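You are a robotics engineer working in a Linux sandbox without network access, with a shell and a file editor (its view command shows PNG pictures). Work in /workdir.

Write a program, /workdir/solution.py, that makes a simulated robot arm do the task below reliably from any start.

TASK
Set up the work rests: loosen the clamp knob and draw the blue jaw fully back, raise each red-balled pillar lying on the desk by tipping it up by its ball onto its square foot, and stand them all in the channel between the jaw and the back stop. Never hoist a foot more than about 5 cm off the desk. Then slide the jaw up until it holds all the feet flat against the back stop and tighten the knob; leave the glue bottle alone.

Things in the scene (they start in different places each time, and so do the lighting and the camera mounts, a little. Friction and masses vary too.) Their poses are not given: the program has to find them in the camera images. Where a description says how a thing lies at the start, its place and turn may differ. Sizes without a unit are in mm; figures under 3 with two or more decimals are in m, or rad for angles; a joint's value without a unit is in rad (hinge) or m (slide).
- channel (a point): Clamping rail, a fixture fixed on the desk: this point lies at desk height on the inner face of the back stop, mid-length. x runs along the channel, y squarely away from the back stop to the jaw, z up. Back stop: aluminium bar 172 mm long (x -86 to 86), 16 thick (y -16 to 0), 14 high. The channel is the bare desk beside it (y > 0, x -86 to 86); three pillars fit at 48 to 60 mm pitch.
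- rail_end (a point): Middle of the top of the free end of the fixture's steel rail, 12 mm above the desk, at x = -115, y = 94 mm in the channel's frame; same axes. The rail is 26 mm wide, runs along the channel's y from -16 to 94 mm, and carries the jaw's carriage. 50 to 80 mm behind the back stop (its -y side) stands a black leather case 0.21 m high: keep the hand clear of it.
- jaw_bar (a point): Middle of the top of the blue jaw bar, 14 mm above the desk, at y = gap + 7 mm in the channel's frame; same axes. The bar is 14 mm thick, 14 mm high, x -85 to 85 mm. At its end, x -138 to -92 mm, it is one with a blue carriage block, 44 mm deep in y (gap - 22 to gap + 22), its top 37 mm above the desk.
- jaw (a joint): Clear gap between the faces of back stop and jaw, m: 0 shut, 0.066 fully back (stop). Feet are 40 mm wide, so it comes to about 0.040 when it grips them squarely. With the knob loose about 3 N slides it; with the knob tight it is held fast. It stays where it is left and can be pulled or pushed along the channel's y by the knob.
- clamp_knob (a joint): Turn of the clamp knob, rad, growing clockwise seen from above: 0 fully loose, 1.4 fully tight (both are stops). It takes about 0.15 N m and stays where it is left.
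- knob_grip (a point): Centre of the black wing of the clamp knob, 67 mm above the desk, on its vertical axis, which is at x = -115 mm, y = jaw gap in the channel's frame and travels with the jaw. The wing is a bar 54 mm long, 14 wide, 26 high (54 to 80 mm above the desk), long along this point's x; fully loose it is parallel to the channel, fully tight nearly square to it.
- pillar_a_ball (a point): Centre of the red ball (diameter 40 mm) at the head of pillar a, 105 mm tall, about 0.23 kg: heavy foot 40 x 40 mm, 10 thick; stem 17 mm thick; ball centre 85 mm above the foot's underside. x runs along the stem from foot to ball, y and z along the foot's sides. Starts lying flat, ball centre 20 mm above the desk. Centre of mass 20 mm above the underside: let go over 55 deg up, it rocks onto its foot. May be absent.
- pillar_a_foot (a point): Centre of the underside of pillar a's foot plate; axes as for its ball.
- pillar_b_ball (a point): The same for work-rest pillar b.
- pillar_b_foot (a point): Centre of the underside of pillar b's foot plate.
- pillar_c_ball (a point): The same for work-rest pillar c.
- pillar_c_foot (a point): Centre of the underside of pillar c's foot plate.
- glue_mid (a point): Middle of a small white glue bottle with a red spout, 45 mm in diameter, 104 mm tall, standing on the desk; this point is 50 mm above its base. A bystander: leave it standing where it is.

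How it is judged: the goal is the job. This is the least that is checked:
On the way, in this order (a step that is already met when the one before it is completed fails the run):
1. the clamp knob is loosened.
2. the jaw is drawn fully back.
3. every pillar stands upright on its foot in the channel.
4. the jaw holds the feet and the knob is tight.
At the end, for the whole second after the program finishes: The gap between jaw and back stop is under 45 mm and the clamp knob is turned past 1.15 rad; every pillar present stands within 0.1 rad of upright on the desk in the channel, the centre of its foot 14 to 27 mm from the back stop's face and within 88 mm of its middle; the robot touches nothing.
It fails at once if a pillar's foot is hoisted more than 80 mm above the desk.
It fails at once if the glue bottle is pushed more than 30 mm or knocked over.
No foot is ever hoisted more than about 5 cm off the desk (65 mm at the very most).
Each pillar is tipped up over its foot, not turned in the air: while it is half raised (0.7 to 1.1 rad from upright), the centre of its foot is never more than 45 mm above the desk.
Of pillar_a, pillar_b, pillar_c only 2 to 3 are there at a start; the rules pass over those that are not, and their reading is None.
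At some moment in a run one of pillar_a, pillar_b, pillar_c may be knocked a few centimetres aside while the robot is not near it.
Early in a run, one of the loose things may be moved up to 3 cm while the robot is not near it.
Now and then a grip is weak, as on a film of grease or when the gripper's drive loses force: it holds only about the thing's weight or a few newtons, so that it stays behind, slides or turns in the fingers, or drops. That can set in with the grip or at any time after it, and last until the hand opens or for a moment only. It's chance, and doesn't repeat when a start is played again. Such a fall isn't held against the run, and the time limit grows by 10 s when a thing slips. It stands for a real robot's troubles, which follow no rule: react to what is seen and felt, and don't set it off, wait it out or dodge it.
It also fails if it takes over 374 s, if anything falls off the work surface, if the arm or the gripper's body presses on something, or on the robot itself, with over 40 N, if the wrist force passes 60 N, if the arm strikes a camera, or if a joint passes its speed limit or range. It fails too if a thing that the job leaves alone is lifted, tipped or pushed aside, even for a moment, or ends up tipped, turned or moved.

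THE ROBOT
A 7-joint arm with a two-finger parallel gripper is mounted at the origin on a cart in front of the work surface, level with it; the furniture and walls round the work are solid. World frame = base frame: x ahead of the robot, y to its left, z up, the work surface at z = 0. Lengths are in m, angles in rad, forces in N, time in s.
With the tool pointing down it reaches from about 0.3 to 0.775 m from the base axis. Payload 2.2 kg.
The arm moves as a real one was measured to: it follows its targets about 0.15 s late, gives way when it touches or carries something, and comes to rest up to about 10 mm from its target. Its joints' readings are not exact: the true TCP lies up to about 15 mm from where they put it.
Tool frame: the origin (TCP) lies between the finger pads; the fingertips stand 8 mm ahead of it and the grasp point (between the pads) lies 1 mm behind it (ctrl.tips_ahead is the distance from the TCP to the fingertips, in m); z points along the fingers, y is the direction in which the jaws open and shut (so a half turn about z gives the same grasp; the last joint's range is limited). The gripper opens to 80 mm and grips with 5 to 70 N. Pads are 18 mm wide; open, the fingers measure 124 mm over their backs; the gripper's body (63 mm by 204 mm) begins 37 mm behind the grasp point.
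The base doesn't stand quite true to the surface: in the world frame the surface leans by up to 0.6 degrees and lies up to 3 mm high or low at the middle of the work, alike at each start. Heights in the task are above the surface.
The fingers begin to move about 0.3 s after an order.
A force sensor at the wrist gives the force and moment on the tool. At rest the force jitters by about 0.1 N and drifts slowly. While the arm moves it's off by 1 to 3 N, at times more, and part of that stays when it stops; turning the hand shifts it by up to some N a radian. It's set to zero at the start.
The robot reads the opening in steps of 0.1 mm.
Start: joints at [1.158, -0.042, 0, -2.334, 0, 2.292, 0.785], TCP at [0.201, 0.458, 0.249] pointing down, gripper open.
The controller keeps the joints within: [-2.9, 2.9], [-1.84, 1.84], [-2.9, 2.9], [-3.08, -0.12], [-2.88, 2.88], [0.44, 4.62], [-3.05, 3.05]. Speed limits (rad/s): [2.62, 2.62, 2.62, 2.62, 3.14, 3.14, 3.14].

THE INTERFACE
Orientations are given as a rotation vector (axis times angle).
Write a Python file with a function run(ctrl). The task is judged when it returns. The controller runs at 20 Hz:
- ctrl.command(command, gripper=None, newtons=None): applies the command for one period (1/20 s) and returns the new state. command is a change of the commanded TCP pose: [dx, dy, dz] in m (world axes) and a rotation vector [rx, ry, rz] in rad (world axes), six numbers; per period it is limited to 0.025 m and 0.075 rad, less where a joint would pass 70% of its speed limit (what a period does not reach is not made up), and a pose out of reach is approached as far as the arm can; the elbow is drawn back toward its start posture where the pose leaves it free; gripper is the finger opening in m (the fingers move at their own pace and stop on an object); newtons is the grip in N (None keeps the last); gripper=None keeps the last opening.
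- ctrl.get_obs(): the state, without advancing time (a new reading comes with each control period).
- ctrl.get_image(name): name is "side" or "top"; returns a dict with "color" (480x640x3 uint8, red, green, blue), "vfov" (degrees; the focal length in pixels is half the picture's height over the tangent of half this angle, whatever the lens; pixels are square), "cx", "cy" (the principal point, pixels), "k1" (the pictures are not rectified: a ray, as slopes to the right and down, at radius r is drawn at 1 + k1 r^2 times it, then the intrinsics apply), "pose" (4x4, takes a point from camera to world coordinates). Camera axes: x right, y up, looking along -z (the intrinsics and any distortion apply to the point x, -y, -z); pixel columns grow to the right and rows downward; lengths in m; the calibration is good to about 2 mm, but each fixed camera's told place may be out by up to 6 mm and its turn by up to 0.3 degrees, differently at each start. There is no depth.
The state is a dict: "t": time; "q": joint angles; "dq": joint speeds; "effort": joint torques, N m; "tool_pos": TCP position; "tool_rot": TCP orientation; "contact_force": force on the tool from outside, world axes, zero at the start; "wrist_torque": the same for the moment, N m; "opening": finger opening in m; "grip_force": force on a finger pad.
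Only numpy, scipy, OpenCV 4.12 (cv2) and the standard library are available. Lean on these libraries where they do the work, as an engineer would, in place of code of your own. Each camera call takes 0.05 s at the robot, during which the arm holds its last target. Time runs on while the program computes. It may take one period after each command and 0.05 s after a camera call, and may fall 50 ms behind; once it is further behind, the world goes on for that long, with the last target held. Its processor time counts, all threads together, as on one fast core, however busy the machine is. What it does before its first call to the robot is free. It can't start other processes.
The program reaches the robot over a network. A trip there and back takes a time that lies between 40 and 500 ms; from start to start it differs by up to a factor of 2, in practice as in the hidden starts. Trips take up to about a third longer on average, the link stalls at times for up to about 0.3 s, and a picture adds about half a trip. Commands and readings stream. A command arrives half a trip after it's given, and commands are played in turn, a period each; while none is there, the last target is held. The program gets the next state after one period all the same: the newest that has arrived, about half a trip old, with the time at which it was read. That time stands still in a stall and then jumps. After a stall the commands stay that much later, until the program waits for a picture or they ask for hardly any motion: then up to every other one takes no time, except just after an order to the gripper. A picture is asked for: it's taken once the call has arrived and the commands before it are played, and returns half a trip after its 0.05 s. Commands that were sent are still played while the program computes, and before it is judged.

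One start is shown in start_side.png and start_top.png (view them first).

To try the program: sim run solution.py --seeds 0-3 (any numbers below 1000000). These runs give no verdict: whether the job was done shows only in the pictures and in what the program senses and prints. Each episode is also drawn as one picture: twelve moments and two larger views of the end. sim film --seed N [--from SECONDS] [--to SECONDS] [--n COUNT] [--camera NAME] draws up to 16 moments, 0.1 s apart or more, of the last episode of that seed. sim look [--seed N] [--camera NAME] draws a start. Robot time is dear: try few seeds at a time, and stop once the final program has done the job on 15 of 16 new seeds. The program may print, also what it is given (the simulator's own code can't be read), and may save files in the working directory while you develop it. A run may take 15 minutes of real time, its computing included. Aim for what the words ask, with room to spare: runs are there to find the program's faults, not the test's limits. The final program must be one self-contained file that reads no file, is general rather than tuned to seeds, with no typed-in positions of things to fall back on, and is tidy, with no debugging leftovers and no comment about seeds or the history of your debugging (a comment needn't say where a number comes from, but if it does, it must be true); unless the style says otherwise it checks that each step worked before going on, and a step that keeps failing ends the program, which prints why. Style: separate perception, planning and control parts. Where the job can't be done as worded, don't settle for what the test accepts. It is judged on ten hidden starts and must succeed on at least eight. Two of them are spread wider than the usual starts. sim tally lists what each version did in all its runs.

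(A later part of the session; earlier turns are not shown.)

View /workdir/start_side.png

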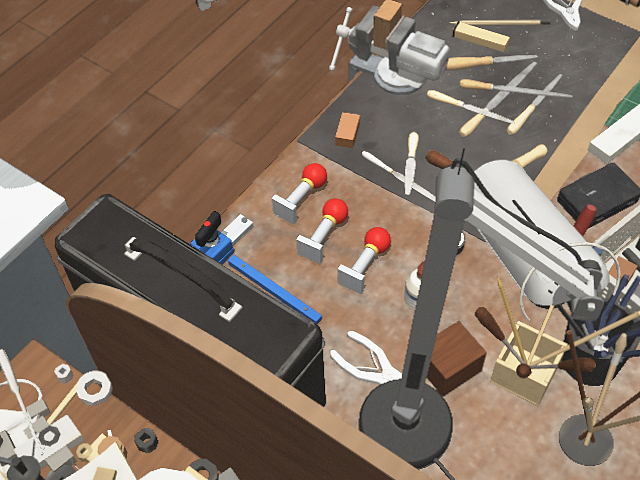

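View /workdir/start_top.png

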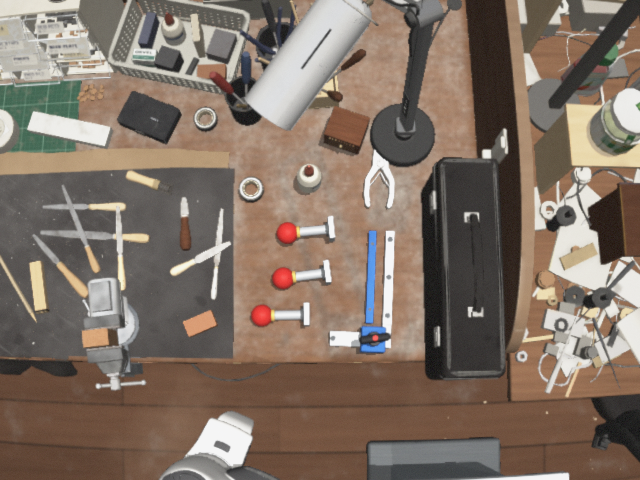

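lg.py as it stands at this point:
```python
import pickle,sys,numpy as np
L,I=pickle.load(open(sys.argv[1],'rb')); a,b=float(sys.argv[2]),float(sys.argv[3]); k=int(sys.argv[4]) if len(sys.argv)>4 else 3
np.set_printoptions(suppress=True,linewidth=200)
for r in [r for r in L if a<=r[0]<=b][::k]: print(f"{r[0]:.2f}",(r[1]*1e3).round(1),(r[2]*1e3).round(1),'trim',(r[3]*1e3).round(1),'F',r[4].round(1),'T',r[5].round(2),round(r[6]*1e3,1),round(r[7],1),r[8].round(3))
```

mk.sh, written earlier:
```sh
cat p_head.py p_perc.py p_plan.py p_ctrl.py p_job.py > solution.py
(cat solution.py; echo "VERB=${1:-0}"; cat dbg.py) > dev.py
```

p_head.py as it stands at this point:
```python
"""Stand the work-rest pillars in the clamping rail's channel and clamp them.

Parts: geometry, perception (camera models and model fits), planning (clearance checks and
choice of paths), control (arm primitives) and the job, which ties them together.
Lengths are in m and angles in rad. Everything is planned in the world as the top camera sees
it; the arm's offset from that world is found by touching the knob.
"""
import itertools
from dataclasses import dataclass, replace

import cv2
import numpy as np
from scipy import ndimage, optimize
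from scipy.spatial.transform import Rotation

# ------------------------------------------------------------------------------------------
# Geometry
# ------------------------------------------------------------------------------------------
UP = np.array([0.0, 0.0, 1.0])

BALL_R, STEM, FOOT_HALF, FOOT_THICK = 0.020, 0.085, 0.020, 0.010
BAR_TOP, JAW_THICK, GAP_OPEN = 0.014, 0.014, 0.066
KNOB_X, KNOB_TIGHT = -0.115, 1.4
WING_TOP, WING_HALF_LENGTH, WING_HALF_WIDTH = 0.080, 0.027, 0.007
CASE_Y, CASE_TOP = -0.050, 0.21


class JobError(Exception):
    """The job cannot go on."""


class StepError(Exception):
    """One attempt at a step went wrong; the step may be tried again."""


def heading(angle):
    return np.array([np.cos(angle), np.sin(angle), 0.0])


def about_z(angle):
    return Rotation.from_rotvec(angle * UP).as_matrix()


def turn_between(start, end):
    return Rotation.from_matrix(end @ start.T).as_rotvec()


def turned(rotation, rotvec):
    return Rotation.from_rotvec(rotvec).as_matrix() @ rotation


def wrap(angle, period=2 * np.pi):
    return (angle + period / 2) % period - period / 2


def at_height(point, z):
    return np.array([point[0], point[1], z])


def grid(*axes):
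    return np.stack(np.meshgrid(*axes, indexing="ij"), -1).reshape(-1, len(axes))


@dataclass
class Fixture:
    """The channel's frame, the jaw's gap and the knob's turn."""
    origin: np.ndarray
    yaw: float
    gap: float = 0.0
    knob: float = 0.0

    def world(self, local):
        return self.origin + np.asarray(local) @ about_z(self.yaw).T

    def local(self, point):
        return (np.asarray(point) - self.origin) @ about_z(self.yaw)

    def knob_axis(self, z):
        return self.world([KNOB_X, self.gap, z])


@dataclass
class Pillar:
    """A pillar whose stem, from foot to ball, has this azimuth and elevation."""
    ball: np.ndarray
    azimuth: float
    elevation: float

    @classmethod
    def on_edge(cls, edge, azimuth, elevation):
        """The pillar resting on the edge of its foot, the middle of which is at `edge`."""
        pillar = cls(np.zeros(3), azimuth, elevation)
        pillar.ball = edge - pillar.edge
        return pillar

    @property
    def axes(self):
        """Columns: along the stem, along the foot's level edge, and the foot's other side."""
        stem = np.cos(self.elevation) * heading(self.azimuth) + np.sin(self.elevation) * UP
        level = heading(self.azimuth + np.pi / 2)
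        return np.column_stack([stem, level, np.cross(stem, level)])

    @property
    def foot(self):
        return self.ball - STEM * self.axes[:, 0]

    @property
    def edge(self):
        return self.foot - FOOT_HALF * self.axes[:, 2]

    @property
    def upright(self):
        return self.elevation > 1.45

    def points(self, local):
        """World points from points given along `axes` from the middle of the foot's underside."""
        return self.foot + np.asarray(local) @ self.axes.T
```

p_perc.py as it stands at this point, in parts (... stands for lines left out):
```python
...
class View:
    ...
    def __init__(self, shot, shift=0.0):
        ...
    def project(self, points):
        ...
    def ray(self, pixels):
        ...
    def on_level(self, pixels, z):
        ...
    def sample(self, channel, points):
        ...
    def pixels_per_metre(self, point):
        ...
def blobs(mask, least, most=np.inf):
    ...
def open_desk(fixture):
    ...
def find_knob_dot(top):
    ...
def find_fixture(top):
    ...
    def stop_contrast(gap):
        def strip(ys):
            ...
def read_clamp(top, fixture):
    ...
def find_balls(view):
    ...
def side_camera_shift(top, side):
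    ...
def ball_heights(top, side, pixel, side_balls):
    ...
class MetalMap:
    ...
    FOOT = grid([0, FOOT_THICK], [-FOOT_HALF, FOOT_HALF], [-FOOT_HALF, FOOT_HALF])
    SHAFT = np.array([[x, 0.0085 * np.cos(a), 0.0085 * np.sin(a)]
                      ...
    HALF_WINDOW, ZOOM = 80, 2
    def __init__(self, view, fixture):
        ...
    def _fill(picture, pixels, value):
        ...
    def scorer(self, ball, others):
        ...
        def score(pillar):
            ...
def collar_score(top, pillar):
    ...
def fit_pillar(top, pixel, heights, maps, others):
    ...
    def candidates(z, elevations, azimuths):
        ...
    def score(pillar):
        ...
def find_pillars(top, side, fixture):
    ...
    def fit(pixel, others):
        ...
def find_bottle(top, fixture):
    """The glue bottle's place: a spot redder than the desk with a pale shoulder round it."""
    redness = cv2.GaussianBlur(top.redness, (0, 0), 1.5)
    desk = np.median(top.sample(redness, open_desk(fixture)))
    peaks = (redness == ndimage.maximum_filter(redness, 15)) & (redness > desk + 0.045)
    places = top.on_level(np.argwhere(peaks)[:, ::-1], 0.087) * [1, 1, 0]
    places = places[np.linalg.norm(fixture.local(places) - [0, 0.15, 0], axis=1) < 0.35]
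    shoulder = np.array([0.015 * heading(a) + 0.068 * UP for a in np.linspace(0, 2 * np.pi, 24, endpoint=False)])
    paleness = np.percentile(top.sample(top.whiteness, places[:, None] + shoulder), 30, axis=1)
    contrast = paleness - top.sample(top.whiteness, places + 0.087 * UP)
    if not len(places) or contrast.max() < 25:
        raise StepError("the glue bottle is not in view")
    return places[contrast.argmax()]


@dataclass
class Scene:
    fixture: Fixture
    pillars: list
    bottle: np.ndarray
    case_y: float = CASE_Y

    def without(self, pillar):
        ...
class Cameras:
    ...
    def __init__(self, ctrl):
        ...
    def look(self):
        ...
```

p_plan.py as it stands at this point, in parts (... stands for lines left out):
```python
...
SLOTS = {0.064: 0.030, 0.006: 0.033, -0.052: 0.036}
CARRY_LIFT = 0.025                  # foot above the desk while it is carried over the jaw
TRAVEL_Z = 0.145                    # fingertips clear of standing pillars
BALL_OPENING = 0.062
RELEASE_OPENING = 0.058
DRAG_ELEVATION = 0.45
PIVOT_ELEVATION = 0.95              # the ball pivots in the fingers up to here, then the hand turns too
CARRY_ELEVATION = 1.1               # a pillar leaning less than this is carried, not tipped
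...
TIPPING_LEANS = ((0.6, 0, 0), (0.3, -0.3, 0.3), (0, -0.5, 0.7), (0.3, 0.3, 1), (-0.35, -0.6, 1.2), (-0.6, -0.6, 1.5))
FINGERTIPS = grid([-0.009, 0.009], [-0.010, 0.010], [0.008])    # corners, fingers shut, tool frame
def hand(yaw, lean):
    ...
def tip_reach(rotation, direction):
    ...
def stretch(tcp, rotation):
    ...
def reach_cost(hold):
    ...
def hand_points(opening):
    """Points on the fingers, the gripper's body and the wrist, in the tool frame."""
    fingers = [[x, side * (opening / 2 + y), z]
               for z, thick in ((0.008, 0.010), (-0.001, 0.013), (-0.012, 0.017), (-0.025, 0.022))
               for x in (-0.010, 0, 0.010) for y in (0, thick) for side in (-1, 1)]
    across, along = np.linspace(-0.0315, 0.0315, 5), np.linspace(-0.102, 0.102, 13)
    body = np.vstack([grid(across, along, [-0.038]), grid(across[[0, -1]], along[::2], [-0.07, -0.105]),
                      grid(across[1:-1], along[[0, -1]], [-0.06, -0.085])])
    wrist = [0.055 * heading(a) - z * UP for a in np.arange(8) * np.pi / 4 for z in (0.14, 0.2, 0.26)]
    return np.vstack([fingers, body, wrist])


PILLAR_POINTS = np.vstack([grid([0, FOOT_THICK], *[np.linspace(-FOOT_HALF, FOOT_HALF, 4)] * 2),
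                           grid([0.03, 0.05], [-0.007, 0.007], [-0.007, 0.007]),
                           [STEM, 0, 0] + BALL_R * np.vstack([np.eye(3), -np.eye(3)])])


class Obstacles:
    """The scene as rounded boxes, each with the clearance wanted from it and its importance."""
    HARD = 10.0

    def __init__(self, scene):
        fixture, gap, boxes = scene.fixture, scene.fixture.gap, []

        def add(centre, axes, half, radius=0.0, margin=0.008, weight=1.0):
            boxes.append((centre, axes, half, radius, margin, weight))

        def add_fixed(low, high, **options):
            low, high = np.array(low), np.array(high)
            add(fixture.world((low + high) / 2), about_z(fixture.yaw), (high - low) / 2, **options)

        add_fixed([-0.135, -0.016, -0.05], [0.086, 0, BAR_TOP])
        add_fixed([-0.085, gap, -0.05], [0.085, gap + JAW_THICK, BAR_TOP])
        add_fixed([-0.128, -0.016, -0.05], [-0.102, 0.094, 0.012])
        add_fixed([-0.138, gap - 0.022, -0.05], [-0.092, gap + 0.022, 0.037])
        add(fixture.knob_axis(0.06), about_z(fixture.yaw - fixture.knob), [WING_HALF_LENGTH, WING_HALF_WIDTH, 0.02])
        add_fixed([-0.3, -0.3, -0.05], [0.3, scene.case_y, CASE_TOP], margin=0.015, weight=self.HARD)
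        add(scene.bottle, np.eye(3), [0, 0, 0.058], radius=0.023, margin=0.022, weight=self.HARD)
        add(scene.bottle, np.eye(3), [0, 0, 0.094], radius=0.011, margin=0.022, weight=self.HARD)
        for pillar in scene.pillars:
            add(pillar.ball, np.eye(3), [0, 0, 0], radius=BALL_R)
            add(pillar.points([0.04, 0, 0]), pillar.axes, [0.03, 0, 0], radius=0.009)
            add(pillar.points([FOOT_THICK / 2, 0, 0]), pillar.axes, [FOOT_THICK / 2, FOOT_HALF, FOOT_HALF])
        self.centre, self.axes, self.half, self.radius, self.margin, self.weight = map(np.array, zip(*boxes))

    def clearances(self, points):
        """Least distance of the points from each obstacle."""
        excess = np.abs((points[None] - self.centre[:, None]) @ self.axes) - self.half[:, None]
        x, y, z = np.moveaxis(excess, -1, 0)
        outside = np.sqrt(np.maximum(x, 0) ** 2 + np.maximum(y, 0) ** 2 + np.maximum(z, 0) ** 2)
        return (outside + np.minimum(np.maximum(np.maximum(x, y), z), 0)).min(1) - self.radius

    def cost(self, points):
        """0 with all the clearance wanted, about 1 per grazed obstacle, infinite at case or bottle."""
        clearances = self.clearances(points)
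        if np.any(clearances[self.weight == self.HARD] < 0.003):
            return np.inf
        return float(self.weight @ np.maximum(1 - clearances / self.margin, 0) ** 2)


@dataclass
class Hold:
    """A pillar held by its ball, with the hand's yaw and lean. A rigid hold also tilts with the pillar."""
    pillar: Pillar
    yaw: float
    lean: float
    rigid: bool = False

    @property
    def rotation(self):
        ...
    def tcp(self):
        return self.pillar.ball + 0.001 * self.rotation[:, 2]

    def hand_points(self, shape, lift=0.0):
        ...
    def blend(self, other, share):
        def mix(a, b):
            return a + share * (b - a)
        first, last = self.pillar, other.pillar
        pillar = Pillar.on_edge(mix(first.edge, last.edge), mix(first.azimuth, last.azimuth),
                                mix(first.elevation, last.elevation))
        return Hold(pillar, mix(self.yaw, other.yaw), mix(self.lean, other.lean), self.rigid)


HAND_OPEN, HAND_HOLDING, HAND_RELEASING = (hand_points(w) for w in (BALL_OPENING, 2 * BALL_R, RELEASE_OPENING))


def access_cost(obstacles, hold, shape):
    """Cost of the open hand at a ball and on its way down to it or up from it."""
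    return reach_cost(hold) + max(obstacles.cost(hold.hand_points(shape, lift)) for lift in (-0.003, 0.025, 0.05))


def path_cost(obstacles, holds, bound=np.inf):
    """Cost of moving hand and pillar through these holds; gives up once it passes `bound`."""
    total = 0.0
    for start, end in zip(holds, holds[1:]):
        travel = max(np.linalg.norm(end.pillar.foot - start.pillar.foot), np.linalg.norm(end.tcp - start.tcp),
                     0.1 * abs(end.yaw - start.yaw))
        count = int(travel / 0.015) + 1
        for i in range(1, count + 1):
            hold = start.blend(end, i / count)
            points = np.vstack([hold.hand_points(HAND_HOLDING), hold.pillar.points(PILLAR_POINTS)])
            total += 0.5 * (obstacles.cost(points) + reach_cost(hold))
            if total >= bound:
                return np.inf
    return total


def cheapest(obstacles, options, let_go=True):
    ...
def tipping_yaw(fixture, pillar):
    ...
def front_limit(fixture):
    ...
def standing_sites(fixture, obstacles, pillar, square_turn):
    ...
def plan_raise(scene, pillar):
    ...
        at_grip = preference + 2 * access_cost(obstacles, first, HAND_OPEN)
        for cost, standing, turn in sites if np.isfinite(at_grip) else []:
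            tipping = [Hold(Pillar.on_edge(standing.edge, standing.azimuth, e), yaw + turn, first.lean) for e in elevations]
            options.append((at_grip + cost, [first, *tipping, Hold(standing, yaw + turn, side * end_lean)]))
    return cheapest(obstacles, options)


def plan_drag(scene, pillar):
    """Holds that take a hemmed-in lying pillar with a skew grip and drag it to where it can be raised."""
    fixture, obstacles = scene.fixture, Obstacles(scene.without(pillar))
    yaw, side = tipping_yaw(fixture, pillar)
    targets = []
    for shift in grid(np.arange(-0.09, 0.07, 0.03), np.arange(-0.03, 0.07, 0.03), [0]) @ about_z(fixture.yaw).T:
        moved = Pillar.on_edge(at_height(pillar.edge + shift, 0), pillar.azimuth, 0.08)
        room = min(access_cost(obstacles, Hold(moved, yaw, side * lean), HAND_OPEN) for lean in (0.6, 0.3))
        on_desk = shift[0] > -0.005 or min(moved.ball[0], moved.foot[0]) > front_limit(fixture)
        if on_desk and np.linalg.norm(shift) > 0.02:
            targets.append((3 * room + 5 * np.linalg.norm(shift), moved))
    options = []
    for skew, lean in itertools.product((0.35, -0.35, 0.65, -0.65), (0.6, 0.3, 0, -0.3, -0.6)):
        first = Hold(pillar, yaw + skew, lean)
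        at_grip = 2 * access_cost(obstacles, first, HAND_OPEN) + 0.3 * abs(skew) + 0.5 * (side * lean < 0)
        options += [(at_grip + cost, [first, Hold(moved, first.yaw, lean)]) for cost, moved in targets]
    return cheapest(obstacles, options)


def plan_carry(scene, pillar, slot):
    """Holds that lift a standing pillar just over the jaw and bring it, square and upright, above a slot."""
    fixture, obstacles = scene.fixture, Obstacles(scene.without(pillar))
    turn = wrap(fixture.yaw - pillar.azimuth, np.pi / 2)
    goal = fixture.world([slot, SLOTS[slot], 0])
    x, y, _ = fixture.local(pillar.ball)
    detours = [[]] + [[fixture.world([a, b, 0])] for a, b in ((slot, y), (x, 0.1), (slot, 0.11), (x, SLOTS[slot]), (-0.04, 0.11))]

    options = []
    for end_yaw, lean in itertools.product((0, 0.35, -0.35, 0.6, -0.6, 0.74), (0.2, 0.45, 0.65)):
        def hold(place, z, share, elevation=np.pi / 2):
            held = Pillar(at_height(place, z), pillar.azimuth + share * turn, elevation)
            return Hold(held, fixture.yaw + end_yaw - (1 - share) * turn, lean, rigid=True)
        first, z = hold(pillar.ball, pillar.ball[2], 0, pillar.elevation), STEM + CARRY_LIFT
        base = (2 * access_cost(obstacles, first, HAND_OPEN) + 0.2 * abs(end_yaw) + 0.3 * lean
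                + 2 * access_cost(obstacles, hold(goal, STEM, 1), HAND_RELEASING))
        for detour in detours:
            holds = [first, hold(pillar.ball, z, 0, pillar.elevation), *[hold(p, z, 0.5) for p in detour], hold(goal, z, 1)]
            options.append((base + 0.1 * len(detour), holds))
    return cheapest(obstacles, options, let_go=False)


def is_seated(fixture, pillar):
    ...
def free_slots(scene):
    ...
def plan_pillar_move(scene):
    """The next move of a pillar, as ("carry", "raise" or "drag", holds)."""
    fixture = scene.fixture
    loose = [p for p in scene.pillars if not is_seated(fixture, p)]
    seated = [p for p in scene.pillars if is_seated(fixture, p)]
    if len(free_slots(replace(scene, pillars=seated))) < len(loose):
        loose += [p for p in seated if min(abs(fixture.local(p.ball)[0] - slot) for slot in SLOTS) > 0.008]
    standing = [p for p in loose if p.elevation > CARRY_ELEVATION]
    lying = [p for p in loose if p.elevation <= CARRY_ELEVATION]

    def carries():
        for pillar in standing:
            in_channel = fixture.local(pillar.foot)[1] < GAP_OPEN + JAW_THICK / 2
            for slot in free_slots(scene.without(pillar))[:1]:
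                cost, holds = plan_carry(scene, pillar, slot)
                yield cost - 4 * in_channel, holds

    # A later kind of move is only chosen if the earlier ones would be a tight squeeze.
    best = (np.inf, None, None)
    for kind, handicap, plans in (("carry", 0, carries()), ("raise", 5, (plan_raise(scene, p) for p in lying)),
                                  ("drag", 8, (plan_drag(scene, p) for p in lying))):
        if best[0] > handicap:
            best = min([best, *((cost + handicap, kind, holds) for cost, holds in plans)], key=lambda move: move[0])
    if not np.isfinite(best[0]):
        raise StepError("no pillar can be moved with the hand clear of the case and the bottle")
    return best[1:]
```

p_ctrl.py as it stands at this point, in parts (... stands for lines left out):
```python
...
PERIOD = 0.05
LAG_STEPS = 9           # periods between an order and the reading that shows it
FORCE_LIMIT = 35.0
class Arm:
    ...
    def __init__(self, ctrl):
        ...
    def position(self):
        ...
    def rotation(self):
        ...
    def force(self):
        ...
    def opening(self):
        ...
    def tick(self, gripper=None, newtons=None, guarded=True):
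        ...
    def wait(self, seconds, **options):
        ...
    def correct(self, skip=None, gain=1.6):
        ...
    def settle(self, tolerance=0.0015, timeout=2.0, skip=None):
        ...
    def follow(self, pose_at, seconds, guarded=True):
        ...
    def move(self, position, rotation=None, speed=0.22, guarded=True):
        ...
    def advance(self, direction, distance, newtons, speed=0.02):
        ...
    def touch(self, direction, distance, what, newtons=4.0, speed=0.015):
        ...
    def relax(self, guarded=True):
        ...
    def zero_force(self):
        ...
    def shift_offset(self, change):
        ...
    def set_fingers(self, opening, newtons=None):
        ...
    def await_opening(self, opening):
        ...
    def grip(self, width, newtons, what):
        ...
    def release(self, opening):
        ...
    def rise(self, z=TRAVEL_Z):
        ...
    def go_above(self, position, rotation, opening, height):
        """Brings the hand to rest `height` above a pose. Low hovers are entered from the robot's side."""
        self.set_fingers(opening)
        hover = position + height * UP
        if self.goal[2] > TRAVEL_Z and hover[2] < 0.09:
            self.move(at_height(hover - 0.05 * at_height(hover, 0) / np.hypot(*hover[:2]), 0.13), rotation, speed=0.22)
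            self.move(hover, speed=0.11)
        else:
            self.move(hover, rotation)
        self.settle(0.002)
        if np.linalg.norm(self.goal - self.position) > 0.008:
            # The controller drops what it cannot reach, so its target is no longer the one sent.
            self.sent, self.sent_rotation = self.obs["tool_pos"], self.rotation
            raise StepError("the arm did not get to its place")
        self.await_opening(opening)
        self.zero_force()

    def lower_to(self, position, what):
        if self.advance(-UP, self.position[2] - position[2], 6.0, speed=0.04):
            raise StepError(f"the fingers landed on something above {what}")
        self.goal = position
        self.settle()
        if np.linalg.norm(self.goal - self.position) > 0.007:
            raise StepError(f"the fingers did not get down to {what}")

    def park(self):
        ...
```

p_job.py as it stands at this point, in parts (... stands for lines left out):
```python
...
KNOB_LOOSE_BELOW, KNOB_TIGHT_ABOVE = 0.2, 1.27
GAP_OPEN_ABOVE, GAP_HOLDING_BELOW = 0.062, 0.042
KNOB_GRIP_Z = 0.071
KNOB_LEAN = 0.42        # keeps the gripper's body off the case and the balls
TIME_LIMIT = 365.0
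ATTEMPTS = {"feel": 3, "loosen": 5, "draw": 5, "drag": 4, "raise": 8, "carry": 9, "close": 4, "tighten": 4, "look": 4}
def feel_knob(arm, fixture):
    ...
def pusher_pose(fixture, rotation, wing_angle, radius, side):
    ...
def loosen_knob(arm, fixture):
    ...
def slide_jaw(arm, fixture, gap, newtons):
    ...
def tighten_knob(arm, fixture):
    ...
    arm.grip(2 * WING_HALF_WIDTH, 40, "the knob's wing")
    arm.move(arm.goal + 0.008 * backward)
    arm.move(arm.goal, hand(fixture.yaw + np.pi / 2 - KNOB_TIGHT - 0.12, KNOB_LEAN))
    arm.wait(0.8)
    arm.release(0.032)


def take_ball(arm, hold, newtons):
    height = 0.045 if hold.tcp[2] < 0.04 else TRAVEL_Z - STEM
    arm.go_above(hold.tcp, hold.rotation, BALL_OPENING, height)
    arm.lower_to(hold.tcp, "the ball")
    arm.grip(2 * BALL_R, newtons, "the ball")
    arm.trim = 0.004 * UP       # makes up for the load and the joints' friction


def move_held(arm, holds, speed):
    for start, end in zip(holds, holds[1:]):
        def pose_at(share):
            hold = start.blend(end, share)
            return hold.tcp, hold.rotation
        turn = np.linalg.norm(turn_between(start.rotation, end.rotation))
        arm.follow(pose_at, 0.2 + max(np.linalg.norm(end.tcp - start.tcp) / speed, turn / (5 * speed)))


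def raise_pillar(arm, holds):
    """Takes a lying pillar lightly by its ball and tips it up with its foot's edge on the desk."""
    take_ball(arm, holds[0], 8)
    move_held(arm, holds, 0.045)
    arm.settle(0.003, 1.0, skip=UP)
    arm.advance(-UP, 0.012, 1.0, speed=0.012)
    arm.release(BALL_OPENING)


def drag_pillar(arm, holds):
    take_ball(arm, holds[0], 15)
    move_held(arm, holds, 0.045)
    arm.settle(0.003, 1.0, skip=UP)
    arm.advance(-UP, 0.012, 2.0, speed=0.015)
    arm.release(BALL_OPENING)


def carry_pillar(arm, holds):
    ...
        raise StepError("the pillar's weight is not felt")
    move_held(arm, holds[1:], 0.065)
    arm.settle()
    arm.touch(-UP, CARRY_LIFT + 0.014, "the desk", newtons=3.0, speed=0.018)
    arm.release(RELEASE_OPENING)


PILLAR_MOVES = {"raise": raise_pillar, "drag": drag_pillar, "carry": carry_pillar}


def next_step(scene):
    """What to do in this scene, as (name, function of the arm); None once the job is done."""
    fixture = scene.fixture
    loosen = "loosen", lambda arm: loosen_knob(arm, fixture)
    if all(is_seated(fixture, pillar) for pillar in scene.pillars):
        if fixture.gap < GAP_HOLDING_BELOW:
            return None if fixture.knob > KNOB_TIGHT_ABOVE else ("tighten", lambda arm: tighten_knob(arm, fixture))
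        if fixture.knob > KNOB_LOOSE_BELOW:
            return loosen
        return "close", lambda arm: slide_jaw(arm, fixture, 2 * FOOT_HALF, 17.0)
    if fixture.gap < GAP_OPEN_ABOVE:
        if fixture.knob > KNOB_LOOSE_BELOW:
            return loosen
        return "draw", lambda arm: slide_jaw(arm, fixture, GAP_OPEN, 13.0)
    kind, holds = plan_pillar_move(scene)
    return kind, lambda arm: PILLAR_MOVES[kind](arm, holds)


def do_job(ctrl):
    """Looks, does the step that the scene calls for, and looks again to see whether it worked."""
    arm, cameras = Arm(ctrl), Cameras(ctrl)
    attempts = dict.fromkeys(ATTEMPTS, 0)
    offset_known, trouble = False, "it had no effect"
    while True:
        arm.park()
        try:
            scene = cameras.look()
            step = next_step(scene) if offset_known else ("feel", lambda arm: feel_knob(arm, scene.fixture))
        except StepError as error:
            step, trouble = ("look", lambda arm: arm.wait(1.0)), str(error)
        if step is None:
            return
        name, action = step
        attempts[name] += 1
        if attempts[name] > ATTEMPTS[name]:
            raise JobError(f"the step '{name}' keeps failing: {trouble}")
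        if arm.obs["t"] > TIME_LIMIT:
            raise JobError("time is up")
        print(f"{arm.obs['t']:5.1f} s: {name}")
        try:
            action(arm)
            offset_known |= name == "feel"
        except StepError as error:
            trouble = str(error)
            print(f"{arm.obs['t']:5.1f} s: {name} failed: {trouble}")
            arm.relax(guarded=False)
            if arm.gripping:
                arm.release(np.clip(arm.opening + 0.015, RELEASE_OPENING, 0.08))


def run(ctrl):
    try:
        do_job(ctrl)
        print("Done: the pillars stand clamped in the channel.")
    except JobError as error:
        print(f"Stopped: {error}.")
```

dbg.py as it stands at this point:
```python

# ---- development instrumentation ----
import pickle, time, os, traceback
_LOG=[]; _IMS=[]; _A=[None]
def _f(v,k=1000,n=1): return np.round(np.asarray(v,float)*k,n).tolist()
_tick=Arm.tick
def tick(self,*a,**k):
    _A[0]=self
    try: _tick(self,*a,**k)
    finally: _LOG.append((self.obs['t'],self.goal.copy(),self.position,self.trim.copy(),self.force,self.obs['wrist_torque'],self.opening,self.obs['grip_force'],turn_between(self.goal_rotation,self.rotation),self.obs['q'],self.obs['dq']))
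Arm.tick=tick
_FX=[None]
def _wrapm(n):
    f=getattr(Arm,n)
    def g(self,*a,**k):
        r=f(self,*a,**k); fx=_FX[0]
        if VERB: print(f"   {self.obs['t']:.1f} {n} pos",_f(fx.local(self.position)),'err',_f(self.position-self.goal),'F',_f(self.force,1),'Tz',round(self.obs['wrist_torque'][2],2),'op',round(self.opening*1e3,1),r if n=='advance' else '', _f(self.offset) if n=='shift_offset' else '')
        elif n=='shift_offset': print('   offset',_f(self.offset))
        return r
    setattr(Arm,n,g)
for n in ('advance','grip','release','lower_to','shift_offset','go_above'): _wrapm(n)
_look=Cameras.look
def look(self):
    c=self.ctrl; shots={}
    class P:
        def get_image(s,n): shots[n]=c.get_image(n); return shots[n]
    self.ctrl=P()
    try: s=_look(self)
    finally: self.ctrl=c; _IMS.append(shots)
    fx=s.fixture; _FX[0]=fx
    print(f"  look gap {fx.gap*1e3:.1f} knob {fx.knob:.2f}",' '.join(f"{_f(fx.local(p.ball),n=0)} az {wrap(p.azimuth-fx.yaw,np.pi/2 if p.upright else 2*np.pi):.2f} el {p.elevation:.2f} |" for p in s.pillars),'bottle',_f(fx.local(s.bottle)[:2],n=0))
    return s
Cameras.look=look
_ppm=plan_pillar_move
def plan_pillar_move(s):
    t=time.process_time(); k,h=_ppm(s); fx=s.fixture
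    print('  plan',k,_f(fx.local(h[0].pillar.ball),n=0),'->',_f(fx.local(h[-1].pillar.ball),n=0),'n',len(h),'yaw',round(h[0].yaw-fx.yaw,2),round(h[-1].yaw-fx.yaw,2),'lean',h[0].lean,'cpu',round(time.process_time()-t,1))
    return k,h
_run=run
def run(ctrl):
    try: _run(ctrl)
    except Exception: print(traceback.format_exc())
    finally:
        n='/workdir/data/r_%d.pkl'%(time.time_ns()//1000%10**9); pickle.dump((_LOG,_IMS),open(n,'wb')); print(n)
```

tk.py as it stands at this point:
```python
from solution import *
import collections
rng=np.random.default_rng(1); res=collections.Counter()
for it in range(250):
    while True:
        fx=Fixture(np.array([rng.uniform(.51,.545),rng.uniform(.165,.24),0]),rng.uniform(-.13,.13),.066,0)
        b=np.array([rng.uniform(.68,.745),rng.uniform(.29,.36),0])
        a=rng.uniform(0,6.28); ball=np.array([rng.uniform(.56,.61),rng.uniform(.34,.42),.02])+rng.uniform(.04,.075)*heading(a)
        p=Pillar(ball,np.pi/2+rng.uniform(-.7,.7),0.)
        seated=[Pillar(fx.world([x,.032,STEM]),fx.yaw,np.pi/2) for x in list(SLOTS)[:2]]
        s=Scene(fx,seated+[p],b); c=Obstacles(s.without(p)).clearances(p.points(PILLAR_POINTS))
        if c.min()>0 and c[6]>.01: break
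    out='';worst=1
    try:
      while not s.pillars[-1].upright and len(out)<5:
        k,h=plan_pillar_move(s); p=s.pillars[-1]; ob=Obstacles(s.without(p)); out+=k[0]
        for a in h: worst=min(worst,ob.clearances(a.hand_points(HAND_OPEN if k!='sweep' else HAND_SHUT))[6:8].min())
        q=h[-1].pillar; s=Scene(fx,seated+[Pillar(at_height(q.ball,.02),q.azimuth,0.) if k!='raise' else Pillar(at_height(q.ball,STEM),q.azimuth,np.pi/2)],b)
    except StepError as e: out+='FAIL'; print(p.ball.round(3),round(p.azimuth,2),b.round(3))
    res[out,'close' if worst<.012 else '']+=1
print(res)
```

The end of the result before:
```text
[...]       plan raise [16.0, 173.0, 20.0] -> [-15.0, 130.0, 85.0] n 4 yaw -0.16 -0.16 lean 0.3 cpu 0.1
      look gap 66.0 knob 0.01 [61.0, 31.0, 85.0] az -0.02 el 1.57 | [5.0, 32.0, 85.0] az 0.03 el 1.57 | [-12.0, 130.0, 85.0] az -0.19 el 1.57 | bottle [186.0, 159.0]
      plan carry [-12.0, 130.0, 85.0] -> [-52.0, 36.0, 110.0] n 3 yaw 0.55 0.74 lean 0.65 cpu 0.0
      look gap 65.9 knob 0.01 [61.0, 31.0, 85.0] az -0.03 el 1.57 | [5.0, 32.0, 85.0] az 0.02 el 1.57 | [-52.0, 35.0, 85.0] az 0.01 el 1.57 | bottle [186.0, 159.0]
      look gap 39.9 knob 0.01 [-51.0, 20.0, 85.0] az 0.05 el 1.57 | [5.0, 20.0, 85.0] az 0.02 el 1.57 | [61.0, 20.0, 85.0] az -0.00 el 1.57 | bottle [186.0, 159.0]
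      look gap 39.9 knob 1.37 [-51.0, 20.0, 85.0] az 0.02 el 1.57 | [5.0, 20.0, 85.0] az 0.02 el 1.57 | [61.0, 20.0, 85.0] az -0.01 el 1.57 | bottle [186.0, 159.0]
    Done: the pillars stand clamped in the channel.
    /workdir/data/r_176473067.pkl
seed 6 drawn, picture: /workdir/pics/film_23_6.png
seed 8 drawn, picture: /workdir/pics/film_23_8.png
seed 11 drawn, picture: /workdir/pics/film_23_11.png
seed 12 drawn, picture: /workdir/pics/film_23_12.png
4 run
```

```bash
cd /workdir; sim film --seed 11 --from 133 --to 136.6 --n 4 --camera side; sim film --seed 11 --from 133 --to 136.6 --n 4 --camera top; python3 lg.py data/r_159238031.pkl 135.2 136.8 3 | cut -c1-130; python3 - <<'E'
import pickle,cv2,numpy as np,glob,os
I=pickle.load(open('data/r_159238031.pkl','rb'))[1]
f=sorted(glob.glob('pics/part_*_11.png'),key=os.path.getmtime)
a=[cv2.imread(x) for x in f[-2:]]; w=a[0].shape[1]
top=cv2.resize(I[8]['top']['color'][100:380,150:450,::-1],None,fx=2,fy=2); top=np.pad(top,((0,0),(0,w-600),(0,0)))
cv2.imwrite('m.png',np.vstack(a+[top]))
E
```

View /workdir/m.png

```text
picture: /workdir/pics/part_8_11.png
picture: /workdir/pics/part_9_11.png
135.24 [658.9 382.3  64.2] [657.2 381.1  64.9] trim [ 2.3  0.9 -0.7] F [ 0.4 -0.8  0.2] T [0.54 0.59 0.  ] 62.0 0.0 [ 0.019 -0.002
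135.38 [658.9 382.3  60.2] [658.2 381.4  64.3] trim [ 2.7  1.2 -0.8] F [ 0.   0.1 -0.2] T [0.54 0.58 0.01] 62.0 0.0 [ 0.019 -0.001
135.53 [658.9 382.3  54.2] [658.9 381.7  63.8] trim [ 2.8  1.3 -0.8] F [ 0.3 -0.4 -0.4] T [ 0.53  0.58 -0.  ] 62.0 0.0 [ 0.016 -0.
135.68 [658.9 382.3  50.2] [658.9 382.1  61.6] trim [ 2.8  1.4 -0.8] F [0.3 0.3 0.2] T [ 0.54  0.58 -0.01] 62.0 0.0 [0.011 0.002 0
135.84 [658.9 382.3  44.2] [658.5 382.   55.1] trim [ 2.8  1.4 -0.8] F [-0.2  0.4 -0.6] T [0.57 0.59 0.01] 62.0 0.0 [0.006 0.004 0
135.98 [658.9 382.3  38.2] [658.8 381.9  50.7] trim [ 2.8  1.5 -0.8] F [0.4 0.2 0.3] T [0.56 0.58 0.  ] 62.0 0.0 [0.003 0.004 0.00
136.14 [658.9 382.3  32.2] [658.7 381.9  46.3] trim [ 2.9  1.5 -0.8] F [0.4 0.3 0.2] T [ 0.56  0.57 -0.  ] 62.0 0.0 [0.001 0.005 0
136.28 [658.9 382.3  26.2] [658.3 381.5  40.6] trim [ 2.9  1.6 -0.8] F [ 0.6 -0.5  0. ] T [ 0.57  0.58 -0.01] 62.0 0.0 [-0.003  0.
136.43 [658.9 382.3  20.2] [658.2 381.4  35.2] trim [ 3.   1.8 -0.8] F [-8.1 -2.6 11.4] T [-0.56  0.92 -0.76] 62.0 6.3 [-0.006  0.
136.57 [658.2 381.4  38.8] [658.2 381.5  35.2] trim [0. 0. 0.] F [-5.2 -2.7  9.1] T [-0.43  0.68 -0.6 ] 61.9 4.4 [-0.003 -0.001 -0
136.74 [658.2 381.4  55. ] [658.2 381.5  35. ] trim [0. 0. 0.] F [-7.5 -3.6 13.5] T [-0.9   0.59 -0.85] 61.9 6.8 [-0.006 -0.003 -0
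```

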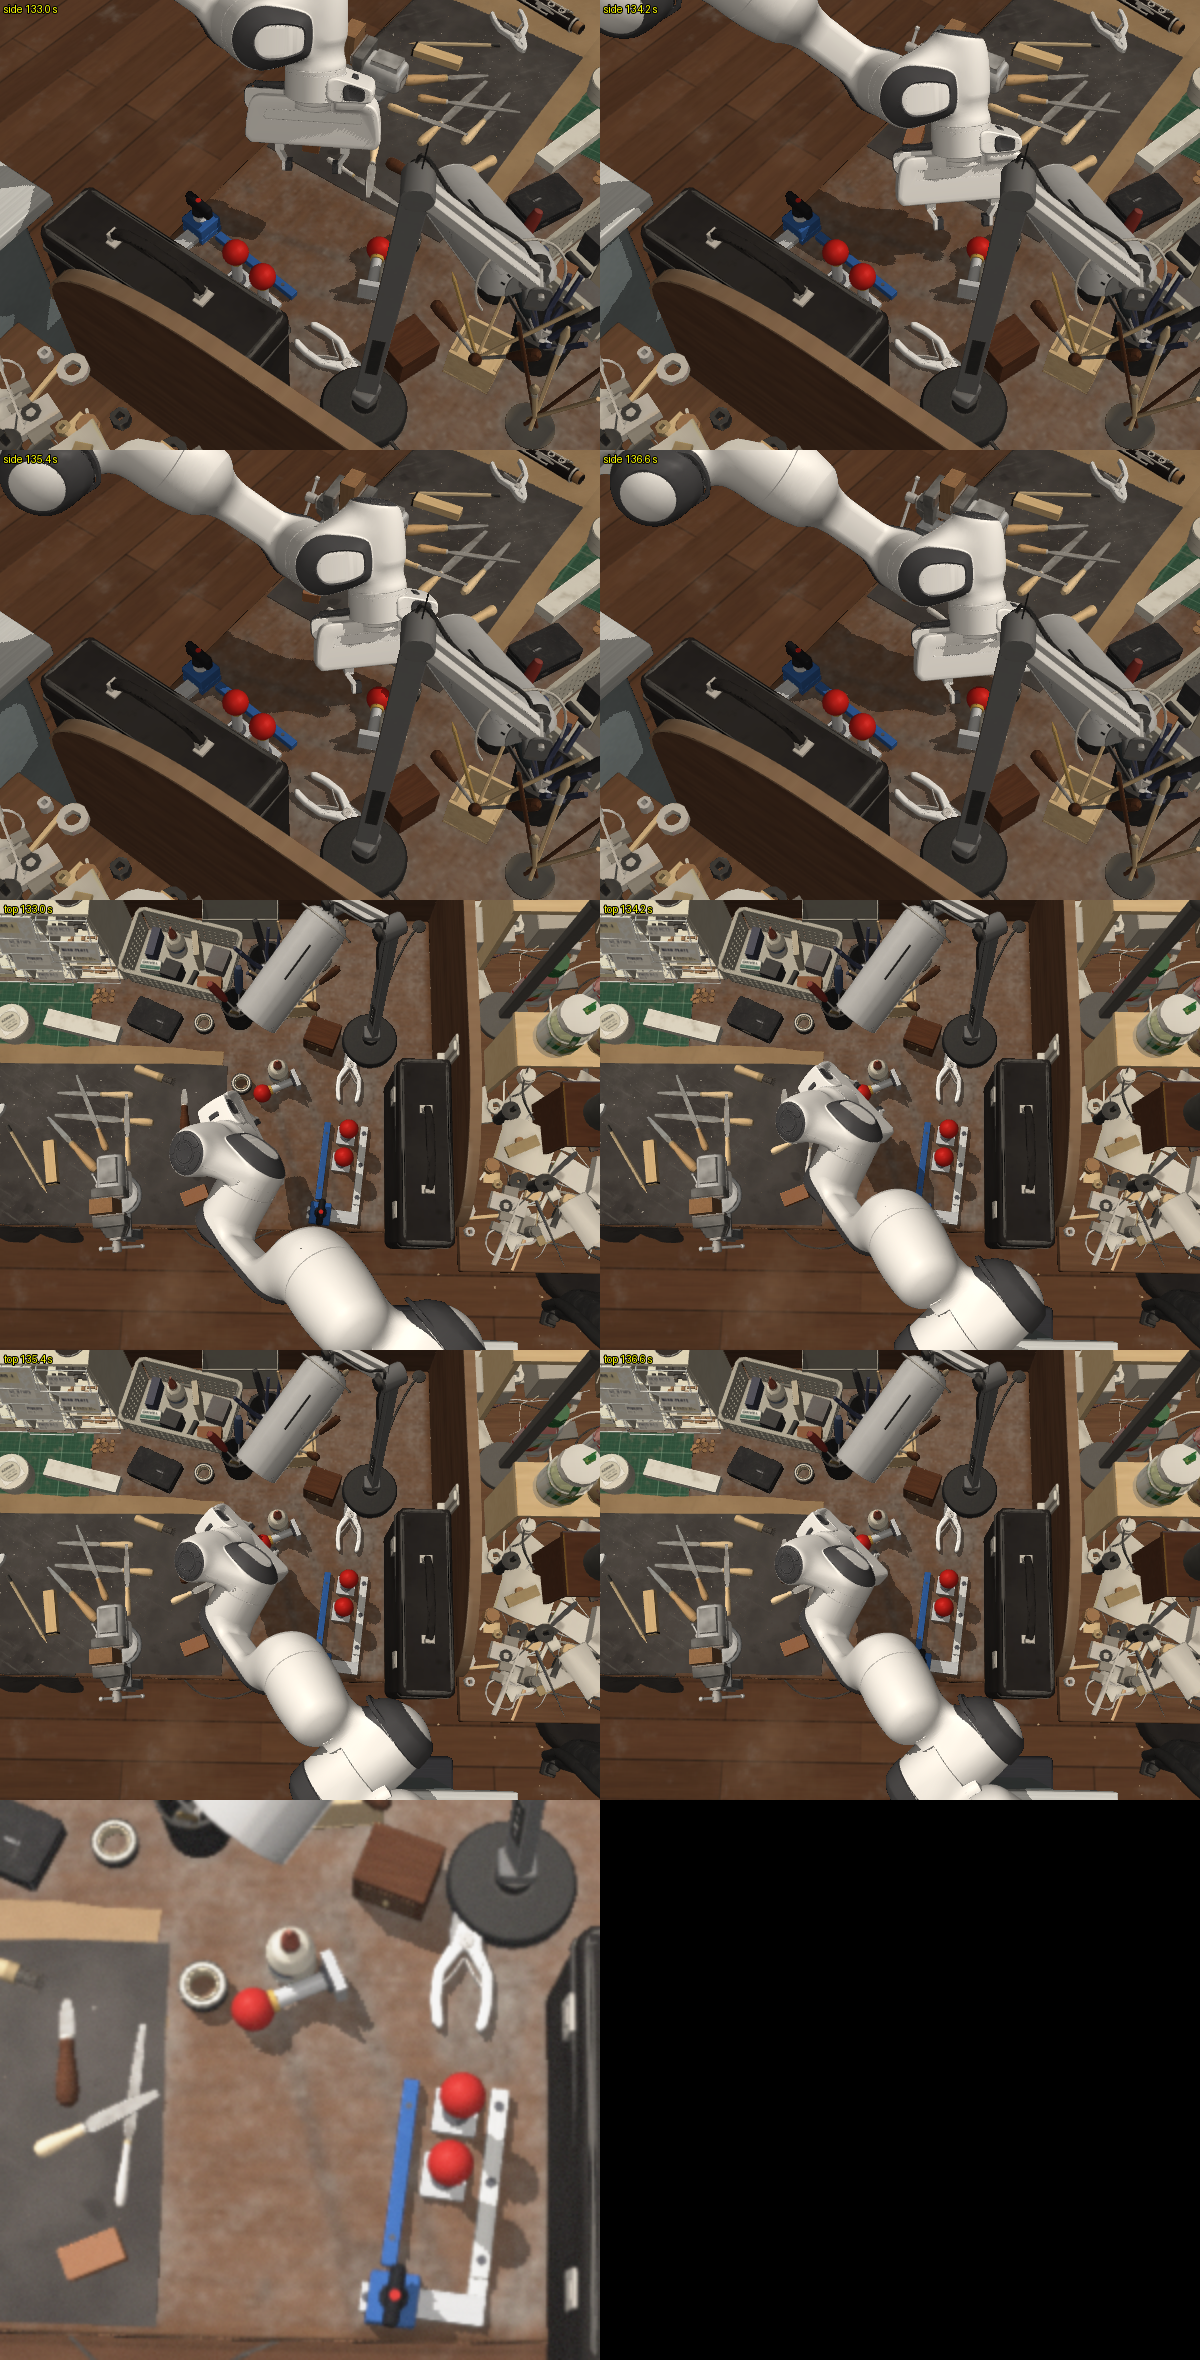

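```bash
cd /workdir; python3 - <<'E'
def sub(s,a,b):
    assert a in s,a
    return s.replace(a,b)
def cut(s,a,b,new):
    i=s.index(a); j=s.index(b,i); return s[:i]+new+s[j:]
h=open('p_head.py').read()
h=sub(h,"def heading(",'''class Blocked(StepError):
    """The hand could not get to the pose it was sent to."""


def heading(''')
open('p_head.py','w').write(h)
s=open('p_perc.py').read()
s=sub(s,"    case_y: float = CASE_Y\n","    case_y: float = CASE_Y\n    blocked: tuple = ()         # holds that the hand has failed to get to\n")
open('p_perc.py','w').write(s)

s=open('p_plan.py').read()
s=sub(s,'''    """A pillar held by its ball, with the hand's yaw and lean. A rigid hold also tilts with the pillar."""''','''    """A pillar held by its ball, or else by a corner of its foot, with the hand's yaw and lean.
    A rigid hold also tilts with the pillar."""''')
s=sub(s,"    rigid: bool = False\n","    rigid: bool = False\n    by_foot: bool = False\n")
s=sub(s,"        return self.pillar.ball + 0.001","        if self.by_foot:\n            return self.pillar.points([FOOT_THICK / 2, 0, 0]) - 0.023 * self.rotation[:, 2]\n        return self.pillar.ball + 0.001")
s=sub(s,"Hold(pillar, mix(self.yaw, other.yaw), mix(self.lean, other.lean), self.rigid)","replace(self, pillar=pillar, yaw=mix(self.yaw, other.yaw), lean=mix(self.lean, other.lean))")
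s=sub(s,"        self.centre, self.axes,","        self.blocked = scene.blocked\n        self.centre, self.axes,")
s=cut(s,"    return reach_cost(hold) + max(","def path_cost",'''    tried = any(np.linalg.norm(hold.tcp - other.tcp) < 0.008 and abs(hold.yaw - other.yaw) < 0.2
                for other in obstacles.blocked)
    crowding = max(obstacles.cost(hold.hand_points(shape, lift)) for lift in (-0.003, 0.025, 0.05))
    return crowding + reach_cost(hold) + 6 * tried


''')
s=cut(s,"def plan_drag","def plan_carry",'''def plan_drag(scene, pillar):
    """Holds that drag a hemmed-in lying pillar to where it can be raised, with a skew grip on
    its ball or, from the side, on its foot."""
    fixture, obstacles = scene.fixture, Obstacles(scene.without(pillar))
    yaw, side = tipping_yaw(fixture, pillar)
    shifts = []
    for shift in grid(np.arange(-0.12, 0.07, 0.03), np.arange(-0.03, 0.07, 0.03), [0]) @ about_z(fixture.yaw).T:
        moved = replace(pillar, ball=pillar.ball + shift)
        room = min(access_cost(obstacles, Hold(moved, yaw, side * lean), HAND_OPEN) for lean in (0.6, 0.3))
        on_desk = shift[0] > -0.005 or min(moved.ball[0], moved.foot[0]) > front_limit(fixture)
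        if on_desk and np.linalg.norm(shift) > 0.02:
            shifts.append((3 * room + 5 * np.linalg.norm(shift), shift))

    beyond_channel = fixture.local(pillar.ball)[0] > 0.115      # where the far finger may meet clutter
    grips = [(0.3 * abs(skew) + 0.5 * (side * lean < 0) + 2 * beyond_channel, Hold(pillar, yaw + skew, lean), 0.08)
             for skew, lean in itertools.product((0.35, -0.35, 0.65, -0.65), (0.6, 0.3, 0, -0.3, -0.6))]
    if pillar.elevation == 0:
        along_stem = 0.6 + wrap(pillar.azimuth - 0.6, np.pi)     # within the last joint's range
        grips += [(0.8, Hold(pillar, along_stem, lean, by_foot=True), 0.0) for lean in (0.7, -0.7)]
    options = []
    for preference, first, elevation in grips:
        at_grip = preference + 2 * access_cost(obstacles, first, HAND_OPEN)
        for cost, shift in shifts:
            moved = Pillar.on_edge(at_height(pillar.edge + shift, 0), pillar.azimuth, elevation)
            options.append((at_grip + cost, [first, replace(first, pillar=moved)]))
    return cheapest(obstacles, options)


''')
s=sub(s,'("drag", 8,','("drag", 7.5,')
open('p_plan.py','w').write(s)

s=open('p_ctrl.py').read()
s=sub(s,'StepError("the arm did not get','Blocked("the arm did not get'); s=sub(s,'StepError(f"the fingers landed','Blocked(f"the fingers landed'); s=sub(s,'StepError(f"the fingers did not get','Blocked(f"the fingers did not get')
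open('p_ctrl.py','w').write(s)

s=open('p_job.py').read()
s=cut(s,"def take_ball","def move_held",'''def take_hold(arm, hold, newtons):
    width, what = (FOOT_THICK, "the foot") if hold.by_foot else (2 * BALL_R, "the ball")
    height = 0.045 if hold.tcp[2] < 0.045 else TRAVEL_Z - STEM
    arm.go_above(hold.tcp, hold.rotation, BALL_OPENING, height)
    arm.lower_to(hold.tcp, what)
    arm.grip(width, newtons, what)
    arm.trim = 0.004 * UP       # makes up for the load and the joints' friction


''')
s=s.replace("take_ball(","take_hold(").replace("holds[0], 15)","holds[0], 20)")
s=sub(s,"def drag_pillar(arm, holds):\n",'def drag_pillar(arm, holds):\n    """Drags a lying pillar over the desk."""\n')
s=cut(s,"PILLAR_MOVES =","def run(",'''PILLAR_MOVES = {"raise": raise_pillar, "drag": drag_pillar, "carry": carry_pillar}


class Job:
    """Looks, does the step that the scene calls for, and looks again to see whether it worked."""

    def __init__(self, ctrl):
        self.arm, self.cameras = Arm(ctrl), Cameras(ctrl)
        self.offset_known = False
        self.blocked = ()

    def feel(self, fixture):
        feel_knob(self.arm, fixture)
        self.offset_known = True

    def move_pillar(self, kind, holds):
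        try:
            PILLAR_MOVES[kind](self.arm, holds)
        except Blocked:
            self.blocked += (holds[0],)
            raise

    def next_step(self, scene):
        """What to do in this scene, as (name, function); None once the job is done."""
        arm, fixture = self.arm, scene.fixture
        if not self.offset_known:
            return "feel", lambda: self.feel(fixture)
        all_seated = all(is_seated(fixture, pillar) for pillar in scene.pillars)
        if all_seated and fixture.gap < GAP_HOLDING_BELOW:
            if fixture.knob > KNOB_TIGHT_ABOVE:
                return None
            return "tighten", lambda: tighten_knob(arm, fixture)
        if not all_seated and fixture.gap > GAP_OPEN_ABOVE:
            kind, holds = plan_pillar_move(replace(scene, blocked=self.blocked))
            return kind, lambda: self.move_pillar(kind, holds)
        if fixture.knob > KNOB_LOOSE_BELOW:
            return "loosen", lambda: loosen_knob(arm, fixture)
        if all_seated:
            return "close", lambda: slide_jaw(arm, fixture, 2 * FOOT_HALF, 17.0)
        return "draw", lambda: slide_jaw(arm, fixture, GAP_OPEN, 13.0)

    def run(self):
        arm, attempts, troubles = self.arm, dict.fromkeys(ATTEMPTS, 0), {}
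        while True:
            arm.park()
            try:
                step = self.next_step(self.cameras.look())
            except StepError as error:
                step, troubles["look"] = ("look", lambda: arm.wait(1.0, guarded=False)), error
            if step is None:
                return
            name, action = step
            attempts[name] += 1
            if attempts[name] > ATTEMPTS[name]:
                raise JobError(f"the step '{name}' keeps failing: {troubles.get(name, 'it does not have its effect')}")
            if arm.obs["t"] > TIME_LIMIT:
                raise JobError("time is up")
            print(f"{arm.obs['t']:5.1f} s: {name}")
            try:
                action()
            except StepError as error:
                troubles[name] = error
                print(f"{arm.obs['t']:5.1f} s: {name} failed: {error}")
                arm.relax(guarded=False)
                if arm.gripping:
                    arm.release(np.clip(arm.opening + 0.015, RELEASE_OPENING, 0.08))


''')
s=sub(s,"do_job(ctrl)","Job(ctrl).run()").replace('"drag": 4','"drag": 5')
open('p_job.py','w').write(s)
E
sed -i "s/'lean',h\[0\].lean,/'lean',h[0].lean,'FOOT' if h[0].by_foot else '',/" dbg.py; sh mk.sh 0
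sed -i "s/out+=k\[0\]/out+='f' if h[0].by_foot else k[0]/; s/rng.uniform(.56,.61)/rng.uniform(.58,.63)/" tk.py; python3 tk.py; sim run dev.py --seeds 11 | grep -v -E "offset" | tail -24 | cut -c1-200
```

```text
[0.648 0.289 0.02 ] 2.03 [0.697 0.31  0.   ]
[0.657 0.336 0.02 ] 1.82 [0.711 0.345 0.   ]
Counter({('r', ''): 160, ('dr', ''): 66, ('fr', ''): 13, ('dr', 'close'): 7, ('FAIL', ''): 2, ('r', 'close'): 1, ('dddr', ''): 1})
    129.6 s: drag
    136.4 s: drag failed: the fingers landed on something above the ball
      look gap 65.9 knob 0.01 [3.0, 33.0, 85.0] az -0.01 el 1.57 | [63.0, 29.0, 85.0] az -0.04 el 1.57 | [130.0, 225.0, 20.0] az 2.11 el 0.00 | bottle [178.0, 195.0]
      plan drag [130.0, 225.0, 20.0] -> [71.0, 193.0, 27.0] n 2 yaw 1.19 1.19 lean 0.6  cpu 0.1
    139.6 s: drag
    147.1 s: drag failed: the fingers landed on something above the ball
      look gap 66.0 knob 0.01 [3.0, 33.0, 85.0] az -0.01 el 1.57 | [63.0, 29.0, 85.0] az -0.02 el 1.57 | [130.0, 225.0, 20.0] az 2.11 el 0.00 | bottle [178.0, 194.0]
      plan drag [130.0, 225.0, 20.0] -> [71.0, 193.0, 27.0] n 2 yaw 0.89 0.89 lean 0.6  cpu 0.2
    150.6 s: drag
    157.8 s: drag failed: the fingers landed on something above the ball
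      look gap 66.0 knob 0.01 [3.0, 33.0, 85.0] az -0.01 el 1.57 | [63.0, 29.0, 85.0] az -0.03 el 1.57 | [130.0, 225.0, 20.0] az 2.11 el 0.00 | bottle [178.0, 194.0]
      plan drag [130.0, 225.0, 20.0] -> [71.0, 193.0, 27.0] n 2 yaw 0.89 0.89 lean 0.6  cpu 0.2
    161.0 s: drag
    168.2 s: drag failed: the fingers landed on something above the ball
      look gap 66.0 knob 0.01 [3.0, 33.0, 85.0] az -0.01 el 1.57 | [63.0, 29.0, 85.0] az -0.03 el 1.57 | [130.0, 225.0, 20.0] az 2.11 el 0.00 | bottle [178.0, 194.0]
      plan drag [130.0, 225.0, 20.0] -> [71.0, 193.0, 27.0] n 2 yaw 0.89 0.89 lean 0.6  cpu 0.2
    171.5 s: drag
    178.5 s: drag failed: the fingers landed on something above the ball
      look gap 65.8 knob 0.01 [3.0, 33.0, 85.0] az -0.01 el 1.57 | [63.0, 28.0, 85.0] az -0.03 el 1.57 | [130.0, 225.0, 20.0] az 2.11 el 0.00 | bottle [178.0, 195.0]
      plan drag [130.0, 225.0, 20.0] -> [71.0, 193.0, 27.0] n 2 yaw 0.89 0.89 lean 0.6  cpu 0.2
    Stopped: the step 'drag' keeps failing: the fingers landed on something above the ball.
    /workdir/data/r_432062295.pkl
seed 11 drawn, picture: /workdir/pics/film_24_11.png
1 run
/workdir/solution.py:583: RuntimeWarning: invalid value encountered in scalar subtract
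  cost += path_cost(obstacles, holds, best[0] - cost)
```

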